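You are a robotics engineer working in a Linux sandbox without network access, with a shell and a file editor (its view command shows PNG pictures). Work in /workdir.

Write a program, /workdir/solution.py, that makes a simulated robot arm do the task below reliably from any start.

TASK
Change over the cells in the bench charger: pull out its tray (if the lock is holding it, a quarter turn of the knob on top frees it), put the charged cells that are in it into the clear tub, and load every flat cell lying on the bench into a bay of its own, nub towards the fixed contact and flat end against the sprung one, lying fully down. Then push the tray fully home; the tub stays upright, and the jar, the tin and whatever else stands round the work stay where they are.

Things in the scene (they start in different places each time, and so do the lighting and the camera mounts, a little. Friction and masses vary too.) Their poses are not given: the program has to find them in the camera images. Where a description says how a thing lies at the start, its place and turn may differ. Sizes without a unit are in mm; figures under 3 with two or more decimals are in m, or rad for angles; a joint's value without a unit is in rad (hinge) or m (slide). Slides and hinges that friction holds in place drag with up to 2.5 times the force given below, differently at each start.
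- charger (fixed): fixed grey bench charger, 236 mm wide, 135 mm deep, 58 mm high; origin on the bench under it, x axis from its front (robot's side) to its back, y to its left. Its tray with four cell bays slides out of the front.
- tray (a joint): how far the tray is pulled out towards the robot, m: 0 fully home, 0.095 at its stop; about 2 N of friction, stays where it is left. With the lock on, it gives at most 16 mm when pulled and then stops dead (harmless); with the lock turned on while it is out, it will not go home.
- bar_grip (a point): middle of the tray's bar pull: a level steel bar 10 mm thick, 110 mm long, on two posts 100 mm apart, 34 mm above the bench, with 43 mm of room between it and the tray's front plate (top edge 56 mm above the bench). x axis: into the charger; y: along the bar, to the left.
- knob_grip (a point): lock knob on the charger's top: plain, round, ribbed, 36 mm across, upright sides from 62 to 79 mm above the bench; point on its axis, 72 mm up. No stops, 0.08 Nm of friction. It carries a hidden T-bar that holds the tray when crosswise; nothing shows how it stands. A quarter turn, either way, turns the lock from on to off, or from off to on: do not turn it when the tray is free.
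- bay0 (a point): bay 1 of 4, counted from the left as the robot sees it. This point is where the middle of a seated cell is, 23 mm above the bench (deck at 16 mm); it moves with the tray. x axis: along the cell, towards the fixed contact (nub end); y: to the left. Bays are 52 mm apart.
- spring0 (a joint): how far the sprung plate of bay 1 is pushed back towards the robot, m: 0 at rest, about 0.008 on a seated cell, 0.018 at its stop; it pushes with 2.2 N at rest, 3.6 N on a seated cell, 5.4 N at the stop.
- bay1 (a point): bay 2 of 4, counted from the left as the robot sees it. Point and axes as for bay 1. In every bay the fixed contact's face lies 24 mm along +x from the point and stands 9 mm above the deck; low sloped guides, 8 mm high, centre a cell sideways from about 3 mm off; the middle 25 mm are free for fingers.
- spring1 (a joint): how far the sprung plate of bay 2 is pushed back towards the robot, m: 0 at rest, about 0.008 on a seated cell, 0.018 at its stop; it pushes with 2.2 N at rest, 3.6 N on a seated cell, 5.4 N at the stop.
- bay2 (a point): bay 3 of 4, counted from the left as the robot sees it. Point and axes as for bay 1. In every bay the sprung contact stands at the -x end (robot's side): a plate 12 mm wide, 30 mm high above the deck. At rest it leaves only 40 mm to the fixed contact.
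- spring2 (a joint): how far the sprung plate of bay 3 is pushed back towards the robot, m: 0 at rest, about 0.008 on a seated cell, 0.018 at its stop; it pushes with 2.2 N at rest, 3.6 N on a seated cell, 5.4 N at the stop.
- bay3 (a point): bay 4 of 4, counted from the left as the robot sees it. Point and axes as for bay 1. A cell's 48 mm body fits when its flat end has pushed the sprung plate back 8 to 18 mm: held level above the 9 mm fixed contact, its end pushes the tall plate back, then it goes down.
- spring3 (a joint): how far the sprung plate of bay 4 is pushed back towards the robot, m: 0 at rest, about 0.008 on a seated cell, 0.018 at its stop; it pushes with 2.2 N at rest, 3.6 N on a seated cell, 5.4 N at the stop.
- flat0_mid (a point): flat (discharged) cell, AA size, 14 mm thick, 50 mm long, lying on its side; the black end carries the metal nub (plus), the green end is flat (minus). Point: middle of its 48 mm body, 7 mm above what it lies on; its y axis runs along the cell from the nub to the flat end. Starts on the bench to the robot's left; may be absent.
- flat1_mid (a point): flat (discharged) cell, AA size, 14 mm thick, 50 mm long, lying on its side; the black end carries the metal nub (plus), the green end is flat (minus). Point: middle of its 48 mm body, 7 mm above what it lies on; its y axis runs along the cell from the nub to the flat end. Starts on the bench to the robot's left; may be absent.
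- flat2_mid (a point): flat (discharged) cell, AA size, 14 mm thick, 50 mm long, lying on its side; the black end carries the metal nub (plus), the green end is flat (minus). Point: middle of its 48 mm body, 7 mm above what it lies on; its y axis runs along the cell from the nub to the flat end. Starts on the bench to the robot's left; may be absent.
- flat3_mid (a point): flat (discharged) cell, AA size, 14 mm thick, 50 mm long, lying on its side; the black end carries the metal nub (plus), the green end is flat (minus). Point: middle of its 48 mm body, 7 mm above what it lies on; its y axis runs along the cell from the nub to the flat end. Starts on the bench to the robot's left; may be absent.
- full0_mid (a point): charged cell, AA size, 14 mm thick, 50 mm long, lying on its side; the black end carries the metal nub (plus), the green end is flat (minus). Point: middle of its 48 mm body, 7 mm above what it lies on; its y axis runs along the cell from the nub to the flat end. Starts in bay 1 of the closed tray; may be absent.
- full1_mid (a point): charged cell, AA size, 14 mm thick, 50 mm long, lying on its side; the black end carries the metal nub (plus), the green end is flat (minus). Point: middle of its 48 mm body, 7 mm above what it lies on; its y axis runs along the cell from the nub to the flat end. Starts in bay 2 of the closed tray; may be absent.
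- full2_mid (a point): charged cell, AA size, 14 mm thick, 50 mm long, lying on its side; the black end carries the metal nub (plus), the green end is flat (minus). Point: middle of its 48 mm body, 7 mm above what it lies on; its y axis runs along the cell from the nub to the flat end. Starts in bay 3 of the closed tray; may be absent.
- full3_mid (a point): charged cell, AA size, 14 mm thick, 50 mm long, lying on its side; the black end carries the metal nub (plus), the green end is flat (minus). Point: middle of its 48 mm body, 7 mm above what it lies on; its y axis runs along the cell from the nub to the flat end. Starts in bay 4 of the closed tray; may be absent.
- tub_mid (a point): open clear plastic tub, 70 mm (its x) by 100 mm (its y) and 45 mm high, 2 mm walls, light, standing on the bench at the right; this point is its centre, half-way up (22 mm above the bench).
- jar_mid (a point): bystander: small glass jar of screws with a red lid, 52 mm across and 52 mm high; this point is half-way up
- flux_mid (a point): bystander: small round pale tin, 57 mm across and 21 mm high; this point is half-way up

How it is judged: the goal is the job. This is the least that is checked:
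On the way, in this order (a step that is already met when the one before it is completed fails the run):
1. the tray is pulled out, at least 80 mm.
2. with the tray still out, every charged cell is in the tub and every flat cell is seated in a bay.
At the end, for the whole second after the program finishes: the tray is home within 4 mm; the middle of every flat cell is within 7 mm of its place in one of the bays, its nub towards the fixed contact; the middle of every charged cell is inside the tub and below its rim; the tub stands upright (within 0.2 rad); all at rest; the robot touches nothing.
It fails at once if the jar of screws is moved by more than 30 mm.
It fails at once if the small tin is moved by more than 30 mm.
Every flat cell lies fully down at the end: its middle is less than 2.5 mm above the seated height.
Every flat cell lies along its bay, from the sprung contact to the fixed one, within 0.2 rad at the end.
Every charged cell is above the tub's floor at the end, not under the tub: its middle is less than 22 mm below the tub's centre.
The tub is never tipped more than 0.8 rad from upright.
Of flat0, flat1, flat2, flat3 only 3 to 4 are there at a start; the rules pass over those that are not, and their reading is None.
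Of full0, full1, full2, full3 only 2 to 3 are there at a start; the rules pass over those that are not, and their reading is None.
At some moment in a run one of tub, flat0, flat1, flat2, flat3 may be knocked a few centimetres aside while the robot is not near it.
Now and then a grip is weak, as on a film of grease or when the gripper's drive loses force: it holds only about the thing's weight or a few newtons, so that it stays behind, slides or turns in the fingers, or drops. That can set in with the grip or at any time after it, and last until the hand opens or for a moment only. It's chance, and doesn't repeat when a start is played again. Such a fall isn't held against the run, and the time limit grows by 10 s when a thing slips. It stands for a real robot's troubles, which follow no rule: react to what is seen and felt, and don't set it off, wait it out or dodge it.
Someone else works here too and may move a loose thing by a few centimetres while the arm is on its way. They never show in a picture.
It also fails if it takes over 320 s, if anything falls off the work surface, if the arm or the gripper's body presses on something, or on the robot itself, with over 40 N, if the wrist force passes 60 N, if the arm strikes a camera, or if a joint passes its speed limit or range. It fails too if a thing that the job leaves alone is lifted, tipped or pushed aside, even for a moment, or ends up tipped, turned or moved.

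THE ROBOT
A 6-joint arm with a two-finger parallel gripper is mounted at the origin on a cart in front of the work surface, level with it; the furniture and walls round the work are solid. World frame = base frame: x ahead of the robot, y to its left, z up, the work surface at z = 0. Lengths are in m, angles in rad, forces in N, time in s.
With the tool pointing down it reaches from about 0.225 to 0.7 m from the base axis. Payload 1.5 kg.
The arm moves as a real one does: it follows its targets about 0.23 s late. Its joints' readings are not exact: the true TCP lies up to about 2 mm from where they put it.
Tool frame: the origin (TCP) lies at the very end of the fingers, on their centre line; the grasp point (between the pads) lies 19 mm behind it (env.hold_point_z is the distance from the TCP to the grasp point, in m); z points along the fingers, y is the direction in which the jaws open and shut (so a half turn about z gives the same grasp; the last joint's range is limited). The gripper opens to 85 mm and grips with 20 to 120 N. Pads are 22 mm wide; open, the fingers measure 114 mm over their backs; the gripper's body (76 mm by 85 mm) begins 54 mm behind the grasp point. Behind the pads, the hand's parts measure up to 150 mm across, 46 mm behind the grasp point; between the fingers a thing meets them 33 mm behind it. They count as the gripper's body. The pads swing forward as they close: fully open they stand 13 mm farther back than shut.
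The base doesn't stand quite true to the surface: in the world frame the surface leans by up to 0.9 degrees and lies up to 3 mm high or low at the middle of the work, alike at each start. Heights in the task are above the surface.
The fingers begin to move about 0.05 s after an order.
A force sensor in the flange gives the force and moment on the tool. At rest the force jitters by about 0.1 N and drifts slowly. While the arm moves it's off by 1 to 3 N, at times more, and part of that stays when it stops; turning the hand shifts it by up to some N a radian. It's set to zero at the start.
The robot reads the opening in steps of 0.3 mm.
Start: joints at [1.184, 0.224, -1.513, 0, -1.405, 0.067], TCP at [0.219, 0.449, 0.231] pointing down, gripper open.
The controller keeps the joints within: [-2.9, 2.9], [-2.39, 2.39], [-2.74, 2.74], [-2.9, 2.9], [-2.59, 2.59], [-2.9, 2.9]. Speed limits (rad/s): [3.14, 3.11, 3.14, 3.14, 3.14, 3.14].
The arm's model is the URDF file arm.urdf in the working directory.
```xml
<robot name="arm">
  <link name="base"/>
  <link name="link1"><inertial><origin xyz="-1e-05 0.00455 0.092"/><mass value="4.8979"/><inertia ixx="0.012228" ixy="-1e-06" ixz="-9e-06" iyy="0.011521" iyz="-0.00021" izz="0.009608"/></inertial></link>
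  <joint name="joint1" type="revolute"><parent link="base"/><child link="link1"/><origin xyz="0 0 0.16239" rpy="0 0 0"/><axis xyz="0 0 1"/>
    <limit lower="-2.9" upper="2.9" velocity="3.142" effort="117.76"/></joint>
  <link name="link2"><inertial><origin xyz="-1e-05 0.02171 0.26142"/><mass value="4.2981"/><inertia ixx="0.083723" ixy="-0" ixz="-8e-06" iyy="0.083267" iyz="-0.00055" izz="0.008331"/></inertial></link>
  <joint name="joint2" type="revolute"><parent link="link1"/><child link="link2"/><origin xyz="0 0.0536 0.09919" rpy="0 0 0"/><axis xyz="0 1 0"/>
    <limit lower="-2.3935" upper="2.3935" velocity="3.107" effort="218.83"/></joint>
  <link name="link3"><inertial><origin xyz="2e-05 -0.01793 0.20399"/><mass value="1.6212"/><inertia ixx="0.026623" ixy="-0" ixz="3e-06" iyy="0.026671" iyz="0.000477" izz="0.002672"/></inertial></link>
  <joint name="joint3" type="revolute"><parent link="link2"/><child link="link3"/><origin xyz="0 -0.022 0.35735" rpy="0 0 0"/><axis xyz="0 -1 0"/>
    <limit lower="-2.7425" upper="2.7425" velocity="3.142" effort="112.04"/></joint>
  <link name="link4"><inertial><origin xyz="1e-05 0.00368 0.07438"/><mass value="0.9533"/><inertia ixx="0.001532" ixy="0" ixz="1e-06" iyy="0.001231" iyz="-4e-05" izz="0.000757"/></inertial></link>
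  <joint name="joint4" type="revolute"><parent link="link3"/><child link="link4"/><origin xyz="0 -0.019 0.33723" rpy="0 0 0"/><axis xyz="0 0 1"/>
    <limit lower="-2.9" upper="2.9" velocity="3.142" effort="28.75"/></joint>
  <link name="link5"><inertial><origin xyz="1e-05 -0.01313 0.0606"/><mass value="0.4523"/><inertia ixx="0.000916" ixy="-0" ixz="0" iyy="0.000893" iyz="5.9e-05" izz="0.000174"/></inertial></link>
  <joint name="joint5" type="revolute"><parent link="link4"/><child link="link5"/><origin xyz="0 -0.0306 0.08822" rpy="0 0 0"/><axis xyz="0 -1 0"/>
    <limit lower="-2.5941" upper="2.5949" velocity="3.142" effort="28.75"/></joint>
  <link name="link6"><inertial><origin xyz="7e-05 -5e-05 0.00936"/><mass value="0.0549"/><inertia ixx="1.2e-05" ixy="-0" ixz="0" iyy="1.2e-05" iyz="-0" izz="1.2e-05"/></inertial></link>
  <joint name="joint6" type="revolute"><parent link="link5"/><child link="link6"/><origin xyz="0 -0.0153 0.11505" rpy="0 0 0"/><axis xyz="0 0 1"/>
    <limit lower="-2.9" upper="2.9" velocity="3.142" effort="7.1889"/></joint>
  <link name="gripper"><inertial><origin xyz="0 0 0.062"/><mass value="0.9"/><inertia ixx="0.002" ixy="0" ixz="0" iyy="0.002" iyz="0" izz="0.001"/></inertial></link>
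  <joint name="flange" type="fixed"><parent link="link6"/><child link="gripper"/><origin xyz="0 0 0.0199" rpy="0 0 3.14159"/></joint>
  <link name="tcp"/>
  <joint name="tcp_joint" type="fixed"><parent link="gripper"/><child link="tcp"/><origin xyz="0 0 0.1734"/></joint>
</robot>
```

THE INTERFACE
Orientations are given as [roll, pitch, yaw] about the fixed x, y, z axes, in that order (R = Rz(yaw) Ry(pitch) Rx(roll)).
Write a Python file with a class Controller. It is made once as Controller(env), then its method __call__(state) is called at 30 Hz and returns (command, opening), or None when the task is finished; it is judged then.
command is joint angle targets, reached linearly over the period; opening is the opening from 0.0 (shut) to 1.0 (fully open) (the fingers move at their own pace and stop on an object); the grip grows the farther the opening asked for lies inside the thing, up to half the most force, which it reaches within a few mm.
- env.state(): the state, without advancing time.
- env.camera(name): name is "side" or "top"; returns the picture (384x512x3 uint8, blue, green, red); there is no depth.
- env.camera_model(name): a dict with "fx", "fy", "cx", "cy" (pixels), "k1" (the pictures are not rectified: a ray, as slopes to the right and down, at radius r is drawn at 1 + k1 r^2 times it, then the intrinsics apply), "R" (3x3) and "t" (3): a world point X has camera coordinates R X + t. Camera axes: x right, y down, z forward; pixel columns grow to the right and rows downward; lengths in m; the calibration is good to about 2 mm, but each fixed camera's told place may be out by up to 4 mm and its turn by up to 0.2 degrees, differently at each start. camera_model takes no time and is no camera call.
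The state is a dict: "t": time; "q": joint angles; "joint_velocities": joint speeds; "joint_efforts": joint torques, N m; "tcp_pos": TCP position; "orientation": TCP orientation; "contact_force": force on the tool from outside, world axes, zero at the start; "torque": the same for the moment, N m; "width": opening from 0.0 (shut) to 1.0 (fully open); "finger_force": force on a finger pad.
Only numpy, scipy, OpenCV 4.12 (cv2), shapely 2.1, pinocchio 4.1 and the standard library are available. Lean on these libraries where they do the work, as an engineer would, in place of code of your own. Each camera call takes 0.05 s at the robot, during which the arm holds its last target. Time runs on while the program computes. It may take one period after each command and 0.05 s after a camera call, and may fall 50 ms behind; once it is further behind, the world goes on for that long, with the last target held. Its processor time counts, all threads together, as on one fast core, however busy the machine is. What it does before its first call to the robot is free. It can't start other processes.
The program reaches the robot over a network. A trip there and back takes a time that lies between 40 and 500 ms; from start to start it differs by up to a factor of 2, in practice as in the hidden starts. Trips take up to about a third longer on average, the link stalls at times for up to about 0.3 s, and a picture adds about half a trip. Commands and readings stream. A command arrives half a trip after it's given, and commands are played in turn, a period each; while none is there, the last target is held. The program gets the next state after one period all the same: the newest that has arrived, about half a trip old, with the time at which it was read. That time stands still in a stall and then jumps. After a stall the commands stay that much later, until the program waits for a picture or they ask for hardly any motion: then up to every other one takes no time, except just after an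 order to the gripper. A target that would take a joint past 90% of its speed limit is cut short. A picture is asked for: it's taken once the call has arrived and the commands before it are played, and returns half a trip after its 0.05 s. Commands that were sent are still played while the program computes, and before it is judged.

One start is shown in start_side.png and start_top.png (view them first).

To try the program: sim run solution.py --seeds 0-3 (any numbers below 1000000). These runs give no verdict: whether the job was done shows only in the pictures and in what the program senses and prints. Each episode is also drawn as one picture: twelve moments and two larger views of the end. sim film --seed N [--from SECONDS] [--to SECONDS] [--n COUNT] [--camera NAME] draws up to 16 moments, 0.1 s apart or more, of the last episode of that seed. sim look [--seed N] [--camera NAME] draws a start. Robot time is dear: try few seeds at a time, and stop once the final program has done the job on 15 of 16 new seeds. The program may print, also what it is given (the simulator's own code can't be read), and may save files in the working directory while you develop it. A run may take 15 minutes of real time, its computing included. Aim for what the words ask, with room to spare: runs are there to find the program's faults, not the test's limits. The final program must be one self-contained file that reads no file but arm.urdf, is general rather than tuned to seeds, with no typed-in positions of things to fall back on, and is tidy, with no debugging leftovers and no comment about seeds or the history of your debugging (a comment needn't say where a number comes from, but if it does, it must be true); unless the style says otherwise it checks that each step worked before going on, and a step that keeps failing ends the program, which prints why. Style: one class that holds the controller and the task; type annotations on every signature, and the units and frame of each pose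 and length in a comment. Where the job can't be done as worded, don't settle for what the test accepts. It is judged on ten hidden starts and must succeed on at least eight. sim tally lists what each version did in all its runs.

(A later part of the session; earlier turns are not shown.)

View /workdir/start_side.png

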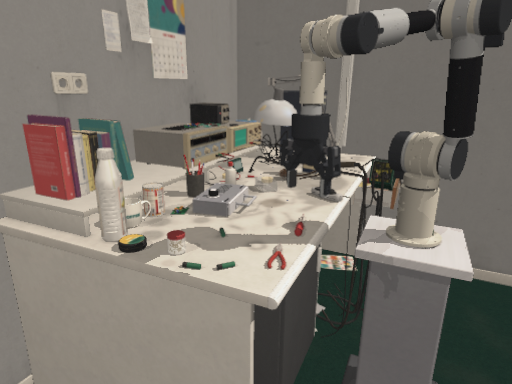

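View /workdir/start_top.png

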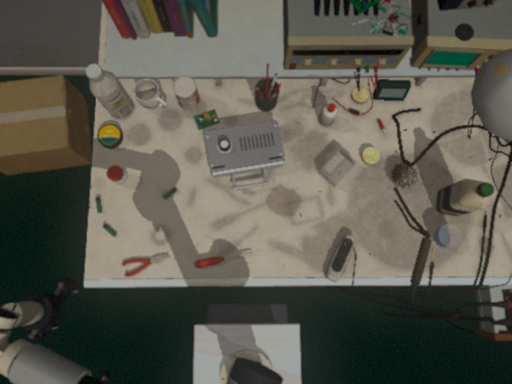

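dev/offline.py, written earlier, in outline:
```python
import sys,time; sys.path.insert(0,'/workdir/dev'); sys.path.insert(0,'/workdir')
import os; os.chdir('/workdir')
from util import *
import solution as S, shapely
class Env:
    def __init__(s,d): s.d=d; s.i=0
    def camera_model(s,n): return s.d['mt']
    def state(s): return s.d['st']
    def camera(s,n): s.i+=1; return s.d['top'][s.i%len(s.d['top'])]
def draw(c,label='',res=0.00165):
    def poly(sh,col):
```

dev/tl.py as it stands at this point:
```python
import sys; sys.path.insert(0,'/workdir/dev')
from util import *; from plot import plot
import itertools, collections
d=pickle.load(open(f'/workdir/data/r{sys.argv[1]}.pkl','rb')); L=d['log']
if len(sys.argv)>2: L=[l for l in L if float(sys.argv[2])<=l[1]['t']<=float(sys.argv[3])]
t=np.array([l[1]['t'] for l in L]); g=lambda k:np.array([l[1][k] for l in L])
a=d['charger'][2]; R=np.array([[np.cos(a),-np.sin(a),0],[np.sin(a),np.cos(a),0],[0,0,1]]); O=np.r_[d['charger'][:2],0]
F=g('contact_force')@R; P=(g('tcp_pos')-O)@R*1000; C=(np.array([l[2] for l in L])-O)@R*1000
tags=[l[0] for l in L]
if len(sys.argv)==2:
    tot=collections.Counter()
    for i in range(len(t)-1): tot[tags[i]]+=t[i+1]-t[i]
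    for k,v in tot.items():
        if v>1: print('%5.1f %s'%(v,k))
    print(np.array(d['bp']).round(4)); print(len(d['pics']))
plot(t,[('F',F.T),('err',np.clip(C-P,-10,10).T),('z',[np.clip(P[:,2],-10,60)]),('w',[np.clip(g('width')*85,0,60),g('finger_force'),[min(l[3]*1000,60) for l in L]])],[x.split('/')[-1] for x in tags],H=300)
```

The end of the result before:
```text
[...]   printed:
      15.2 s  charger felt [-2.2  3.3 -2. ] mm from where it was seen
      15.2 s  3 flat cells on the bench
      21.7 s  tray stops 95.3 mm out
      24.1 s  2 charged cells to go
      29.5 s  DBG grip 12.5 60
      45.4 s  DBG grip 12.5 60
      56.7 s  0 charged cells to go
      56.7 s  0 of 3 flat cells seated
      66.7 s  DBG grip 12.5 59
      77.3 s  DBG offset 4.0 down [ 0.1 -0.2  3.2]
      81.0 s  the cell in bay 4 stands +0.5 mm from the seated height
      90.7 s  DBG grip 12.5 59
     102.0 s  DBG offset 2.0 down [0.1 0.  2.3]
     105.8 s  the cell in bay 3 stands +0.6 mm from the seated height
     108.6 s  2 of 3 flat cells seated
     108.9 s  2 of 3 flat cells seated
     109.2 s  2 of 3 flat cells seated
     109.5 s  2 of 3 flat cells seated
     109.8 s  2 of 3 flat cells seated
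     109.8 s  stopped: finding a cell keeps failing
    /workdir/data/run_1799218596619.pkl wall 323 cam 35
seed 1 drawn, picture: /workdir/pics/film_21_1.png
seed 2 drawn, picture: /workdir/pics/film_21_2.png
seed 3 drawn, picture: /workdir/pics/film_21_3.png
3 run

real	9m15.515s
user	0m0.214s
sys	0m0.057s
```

```bash
cd /workdir; cat > dev/rv.py <<'E'
import sys; sys.path.insert(0,'/workdir/dev')
from offline import *
def replay(seed,t0=0,t1=999,res=0.002,verbose=True):
  d=pickle.load(open(f'/workdir/data/r{seed}.pkl','rb')); c=S.Controller(Env(load(0))); ims=[]
  for n,p in enumerate(d['pics']):
    c.picture=p['img'].astype(np.float32); c.camera=p['cam']; c.hidden=c.arm_cover(p['q']).astype(np.float32); c.charger=p['charger']; c.pulled=p['pulled']; c.bench_points=p['bp']
    if n==0: c.bench=c.find_bench(); c.charger=c.find_charger(); c.tub=c.find_tub(); c.cells=c.find_cells(); c.clutter=c.find_clutter()
    if not t0<=p['t']<=t1: continue
    tub=c.find_tub(); c.tub=tub if tub is not None else c.tub; c.cell_info=[]; c.cells=c.find_cells()
    if verbose: print(round(p['t'],1),c.tub.round(3),round(getattr(c,'tub_score',0),2),[i[1:] for i in c.cell_info],[k.round(4).tolist() for k in c.cells if c.bay_of(k) is None],[(c.to_local(c.bay_pose(b),k)*1000).round(1).tolist() for k in c.cells if (b:=c.bay_of(k)) is not None])
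    ims.append(draw(c,'%d: %.0f %s'%(seed,p['t'],p['tag'][-30:]),res))
  return ims
if __name__=='__main__': sheet(replay(int(sys.argv[1]),*map(float,sys.argv[2:])),'o',3,15)
E
cat > dev/peaks.py <<'E'
import sys,pickle,numpy as np
for s in sys.argv[1:]:
    L=pickle.load(open(f'/workdir/data/r{s}.pkl','rb'))['log']; F=np.array([np.linalg.norm(l[1]['contact_force']) for l in L]); out=[]
    G=F.copy()
    while G.max()>30 and len(out)<5:
        i=G.argmax(); out.append('%.0fN@%.1f %s'%(G[i],L[i][1]['t'],L[max(i-10,0)][0][-40:])); G[max(0,i-30):i+30]=0
    print(s,out)
E
python3 dev/peaks.py 1 2 3; python3 dev/rv.py 2 117 125;  cp pics/o0.png pics/o1.png; python3 dev/rv.py 3 0 109; python3 dev/tl.py 1 14 39
```

View /workdir/pics/o0.png

View /workdir/pics/o1.png

View /workdir/pics/plot.png

```text
1 ['53N@160.8 load/load_cell/insert/touch', '40N@178.0 close_tray/slide_tray/must_touch/touch', '38N@100.8 load/load_cell/pick/touch', '35N@19.2 open_tray/slide_tray/must_touch/touch']
2 ['41N@153.8 close_tray/slide_tray/must_touch/touch', '36N@19.5 open_tray/slide_tray/must_touch/touch', '34N@37.6 open_tray/slide_tray/must_touch/touch', '31N@89.8 load/load_cell/insert/touch']
3 []
118.7 [ 0.635 -0.312  1.92 ] 0.77 [(1.2, 0.9, 0.35), (1.21, 0.88, 0.38), (0.9, 0.68, 0.34)] [[0.6766, 0.2725, 5.3814]] [[0.9, 0.8], [1.0, 1.0]]
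119.8 [ 0.635 -0.312  1.92 ] 0.75 [(1.2, 0.91, 0.36), (1.21, 0.88, 0.39), (0.9, 0.68, 0.33)] [[0.6766, 0.2725, 5.385]] [[1.0, 0.8], [1.0, 1.0]]
0.0 [ 0.494 -0.372  0.96 ] 0.87 [(0.9, 0.68, 0.34), (0.92, 0.67, 0.34), (0.94, 0.68, 0.36)] [[0.5589, 0.401, 5.5395], [0.5691, 0.1461, 5.3377], [0.5986, 0.3127, 0.2366]] []
24.1 [ 0.494 -0.369  0.96 ] 0.88 [(1.06, 0.78, 0.35), (1.06, 0.77, 0.37), (0.91, 0.68, 0.35), (0.92, 0.68, 0.34), (0.95, 0.69, 0.36)] [[0.5542, 0.1705, 5.3448], [0.5567, 0.4044, 5.5436], [0.5964, 0.316, 0.2333]] [[0.6, 0.3], [0.9, 0.3]]
33.8 [ 0.494 -0.369  0.96 ] 0.87 [(1.04, 0.78, 0.35), (0.92, 0.67, 0.35), (0.91, 0.67, 0.35), (0.94, 0.67, 0.37)] [[0.5542, 0.1706, 5.3423], [0.5567, 0.4043, 5.5407], [0.5965, 0.316, 0.2346]] [[0.6, 0.3]]
49.7 [ 0.494 -0.369  0.96 ] 0.84 [(0.9, 0.67, 0.36), (0.94, 0.68, 0.37)] [[0.5543, 0.1705, 5.3466], [0.5965, 0.316, 0.2364]] []
56.7 [ 0.494 -0.369  0.96 ] 0.81 [(0.91, 0.68, 0.36), (0.94, 0.68, 0.36)] [[0.5542, 0.1706, 5.344], [0.5965, 0.316, 0.2342]] []
60.0 [ 0.494 -0.369  0.96 ] 0.82 [(0.91, 0.67, 0.36)] [[0.5542, 0.1705, 5.342]] []
84.2 [ 0.494 -0.369  0.96 ] 0.82 [(0.69, 0.65, 0.24), (0.93, 0.69, 0.36), (1.05, 0.79, 0.36)] [[0.5404, 0.4752, 5.5793], [0.5964, 0.3159, 0.2363]] [[0.8, 0.1]]
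108.6 [ 0.494 -0.369  0.96 ] 0.82 [(1.02, 0.75, 0.37), (1.04, 0.78, 0.36)] [] [[1.1, 0.4], [0.7, 0.0]]
108.9 [ 0.494 -0.369  0.96 ] 0.81 [(1.02, 0.75, 0.37), (1.06, 0.78, 0.36)] [] [[1.0, 0.3], [0.7, -0.0]]
```

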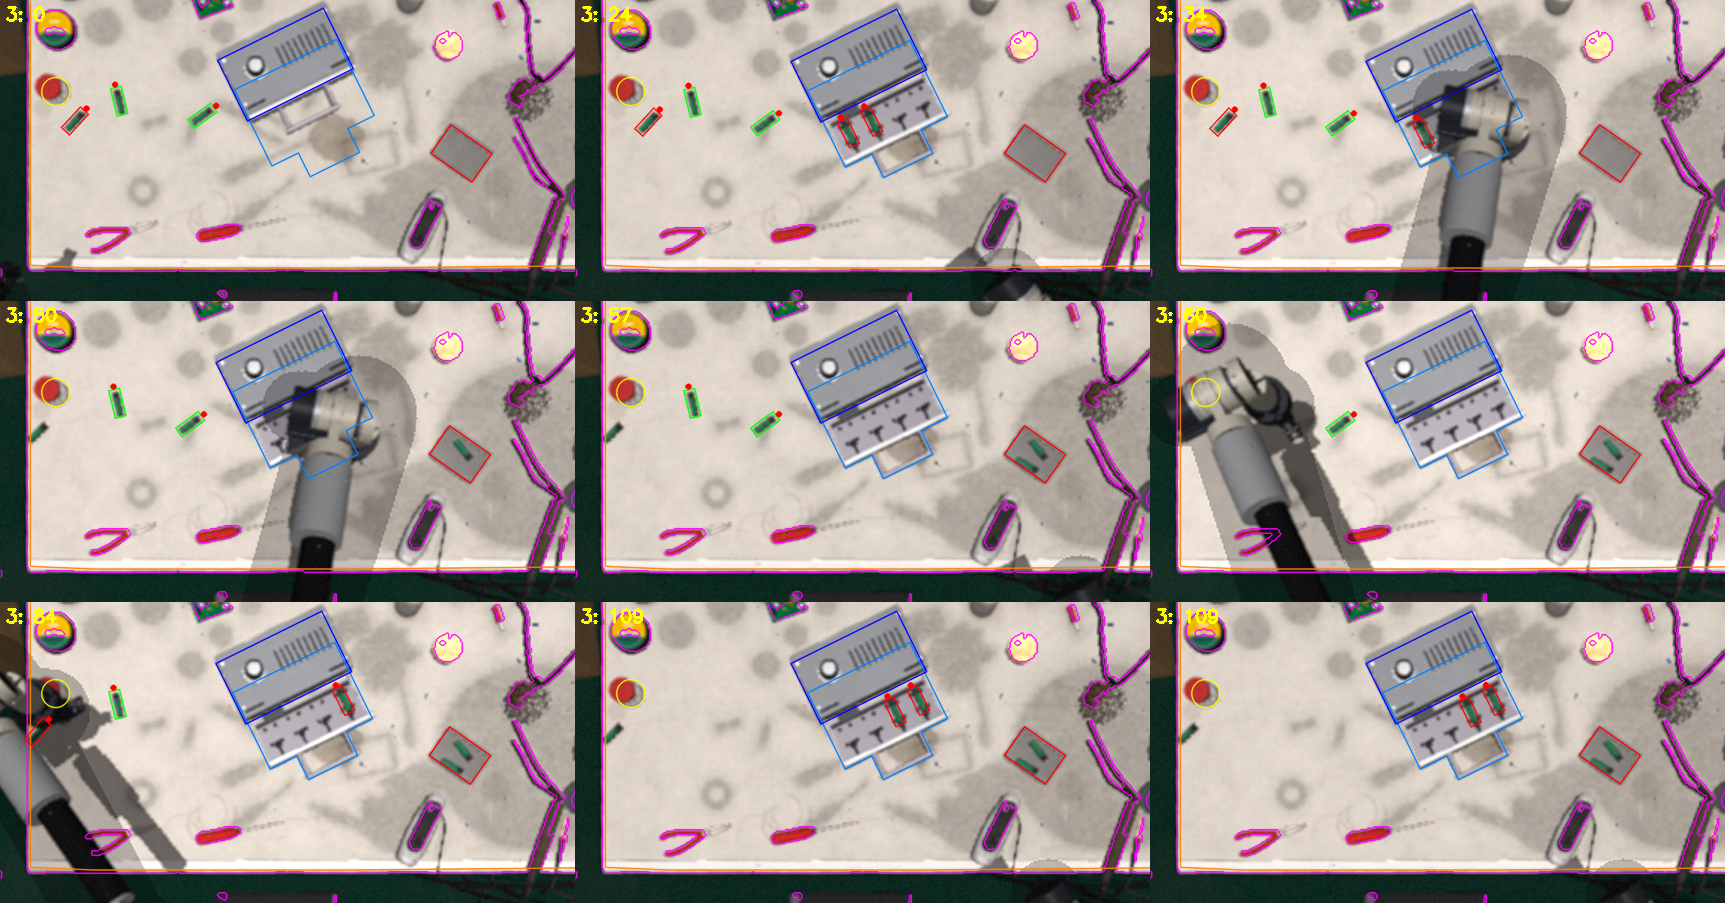

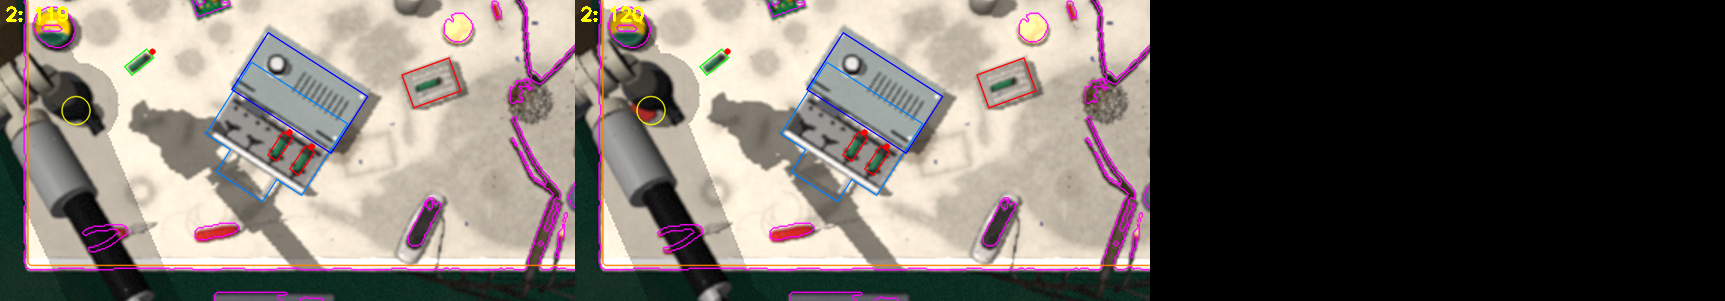

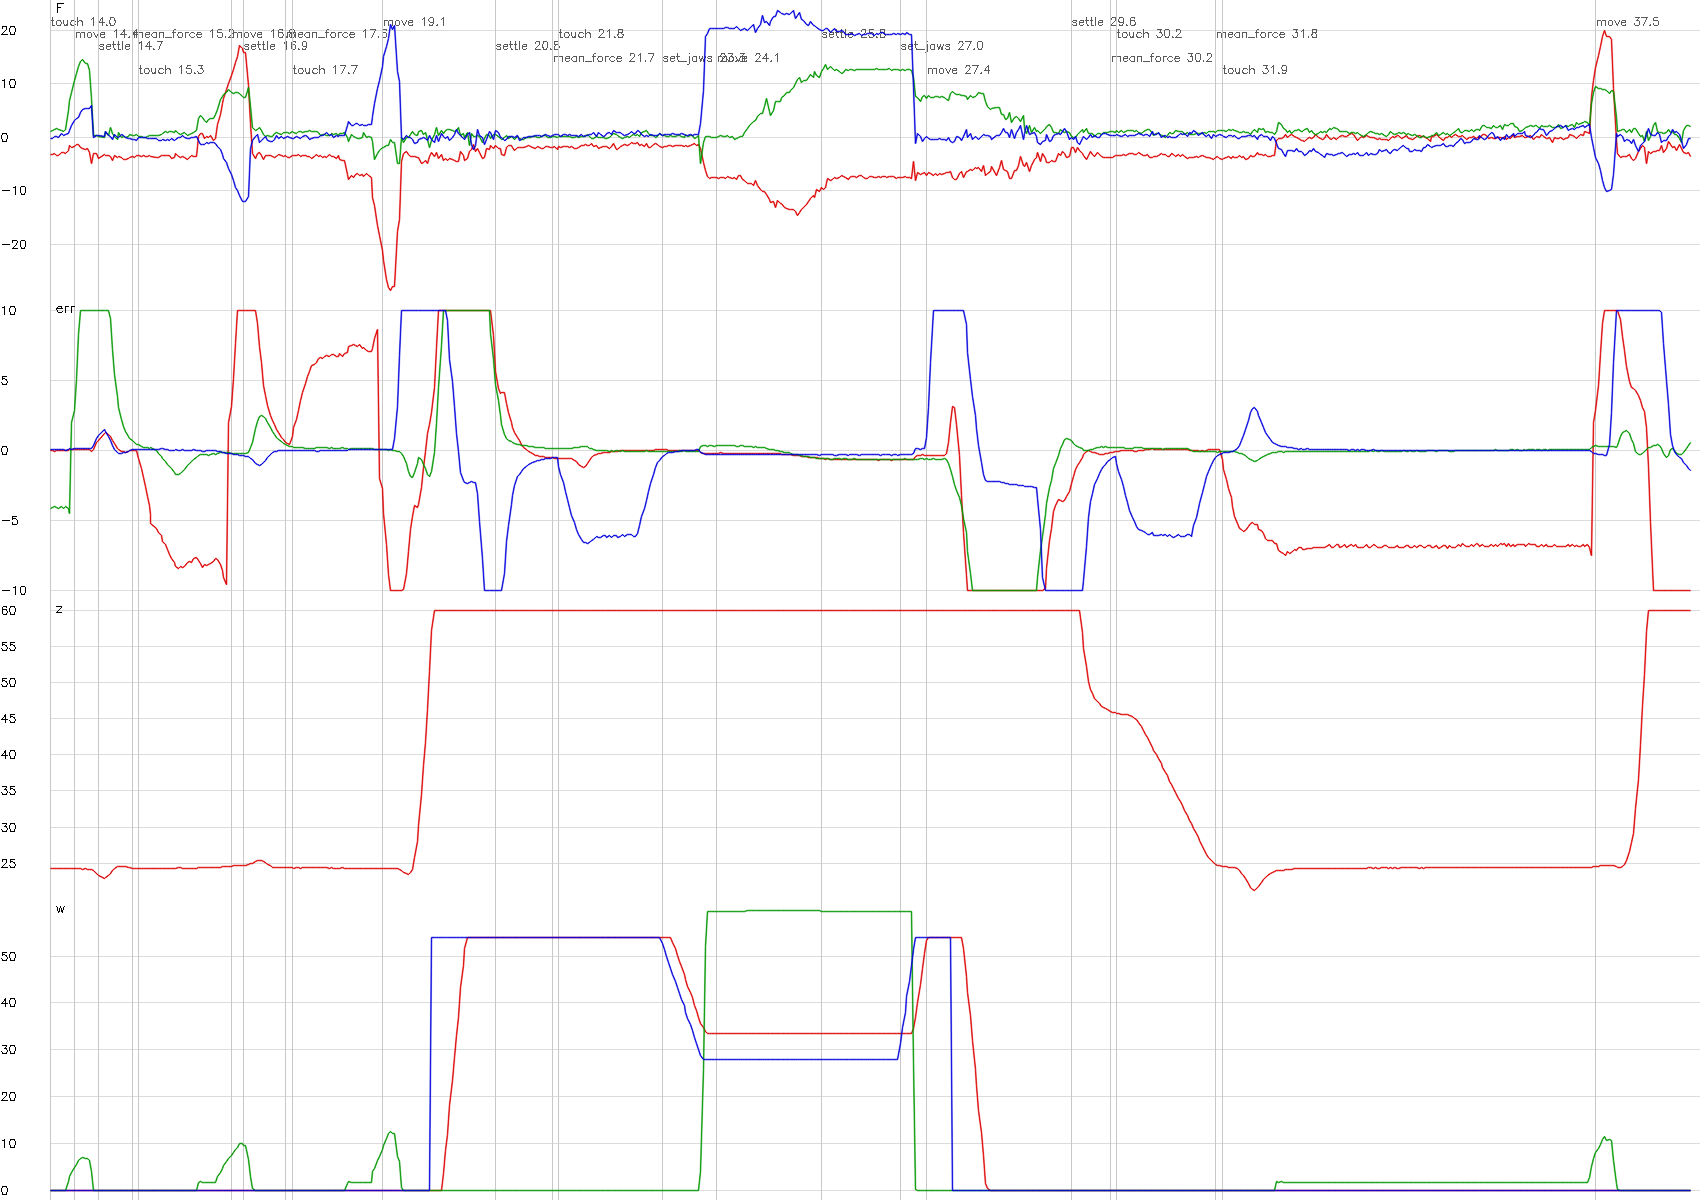

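```bash
cd /workdir; python3 dev/tl.py 1 71 78; cp pics/plot.png pics/a.png; python3 dev/tl.py 1 156 165; cp pics/plot.png pics/b.png; python3 dev/tl.py 2 119 141; python3 -c "
import cv2,numpy as np
a,b=[cv2.resize(cv2.imread('/workdir/pics/%s.png'%k),(850,900),interpolation=cv2.INTER_AREA) for k in 'ab']
cv2.imwrite('/workdir/pics/a.png',np.hstack([a,b]))"
```

View /workdir/pics/a.png

View /workdir/pics/plot.png

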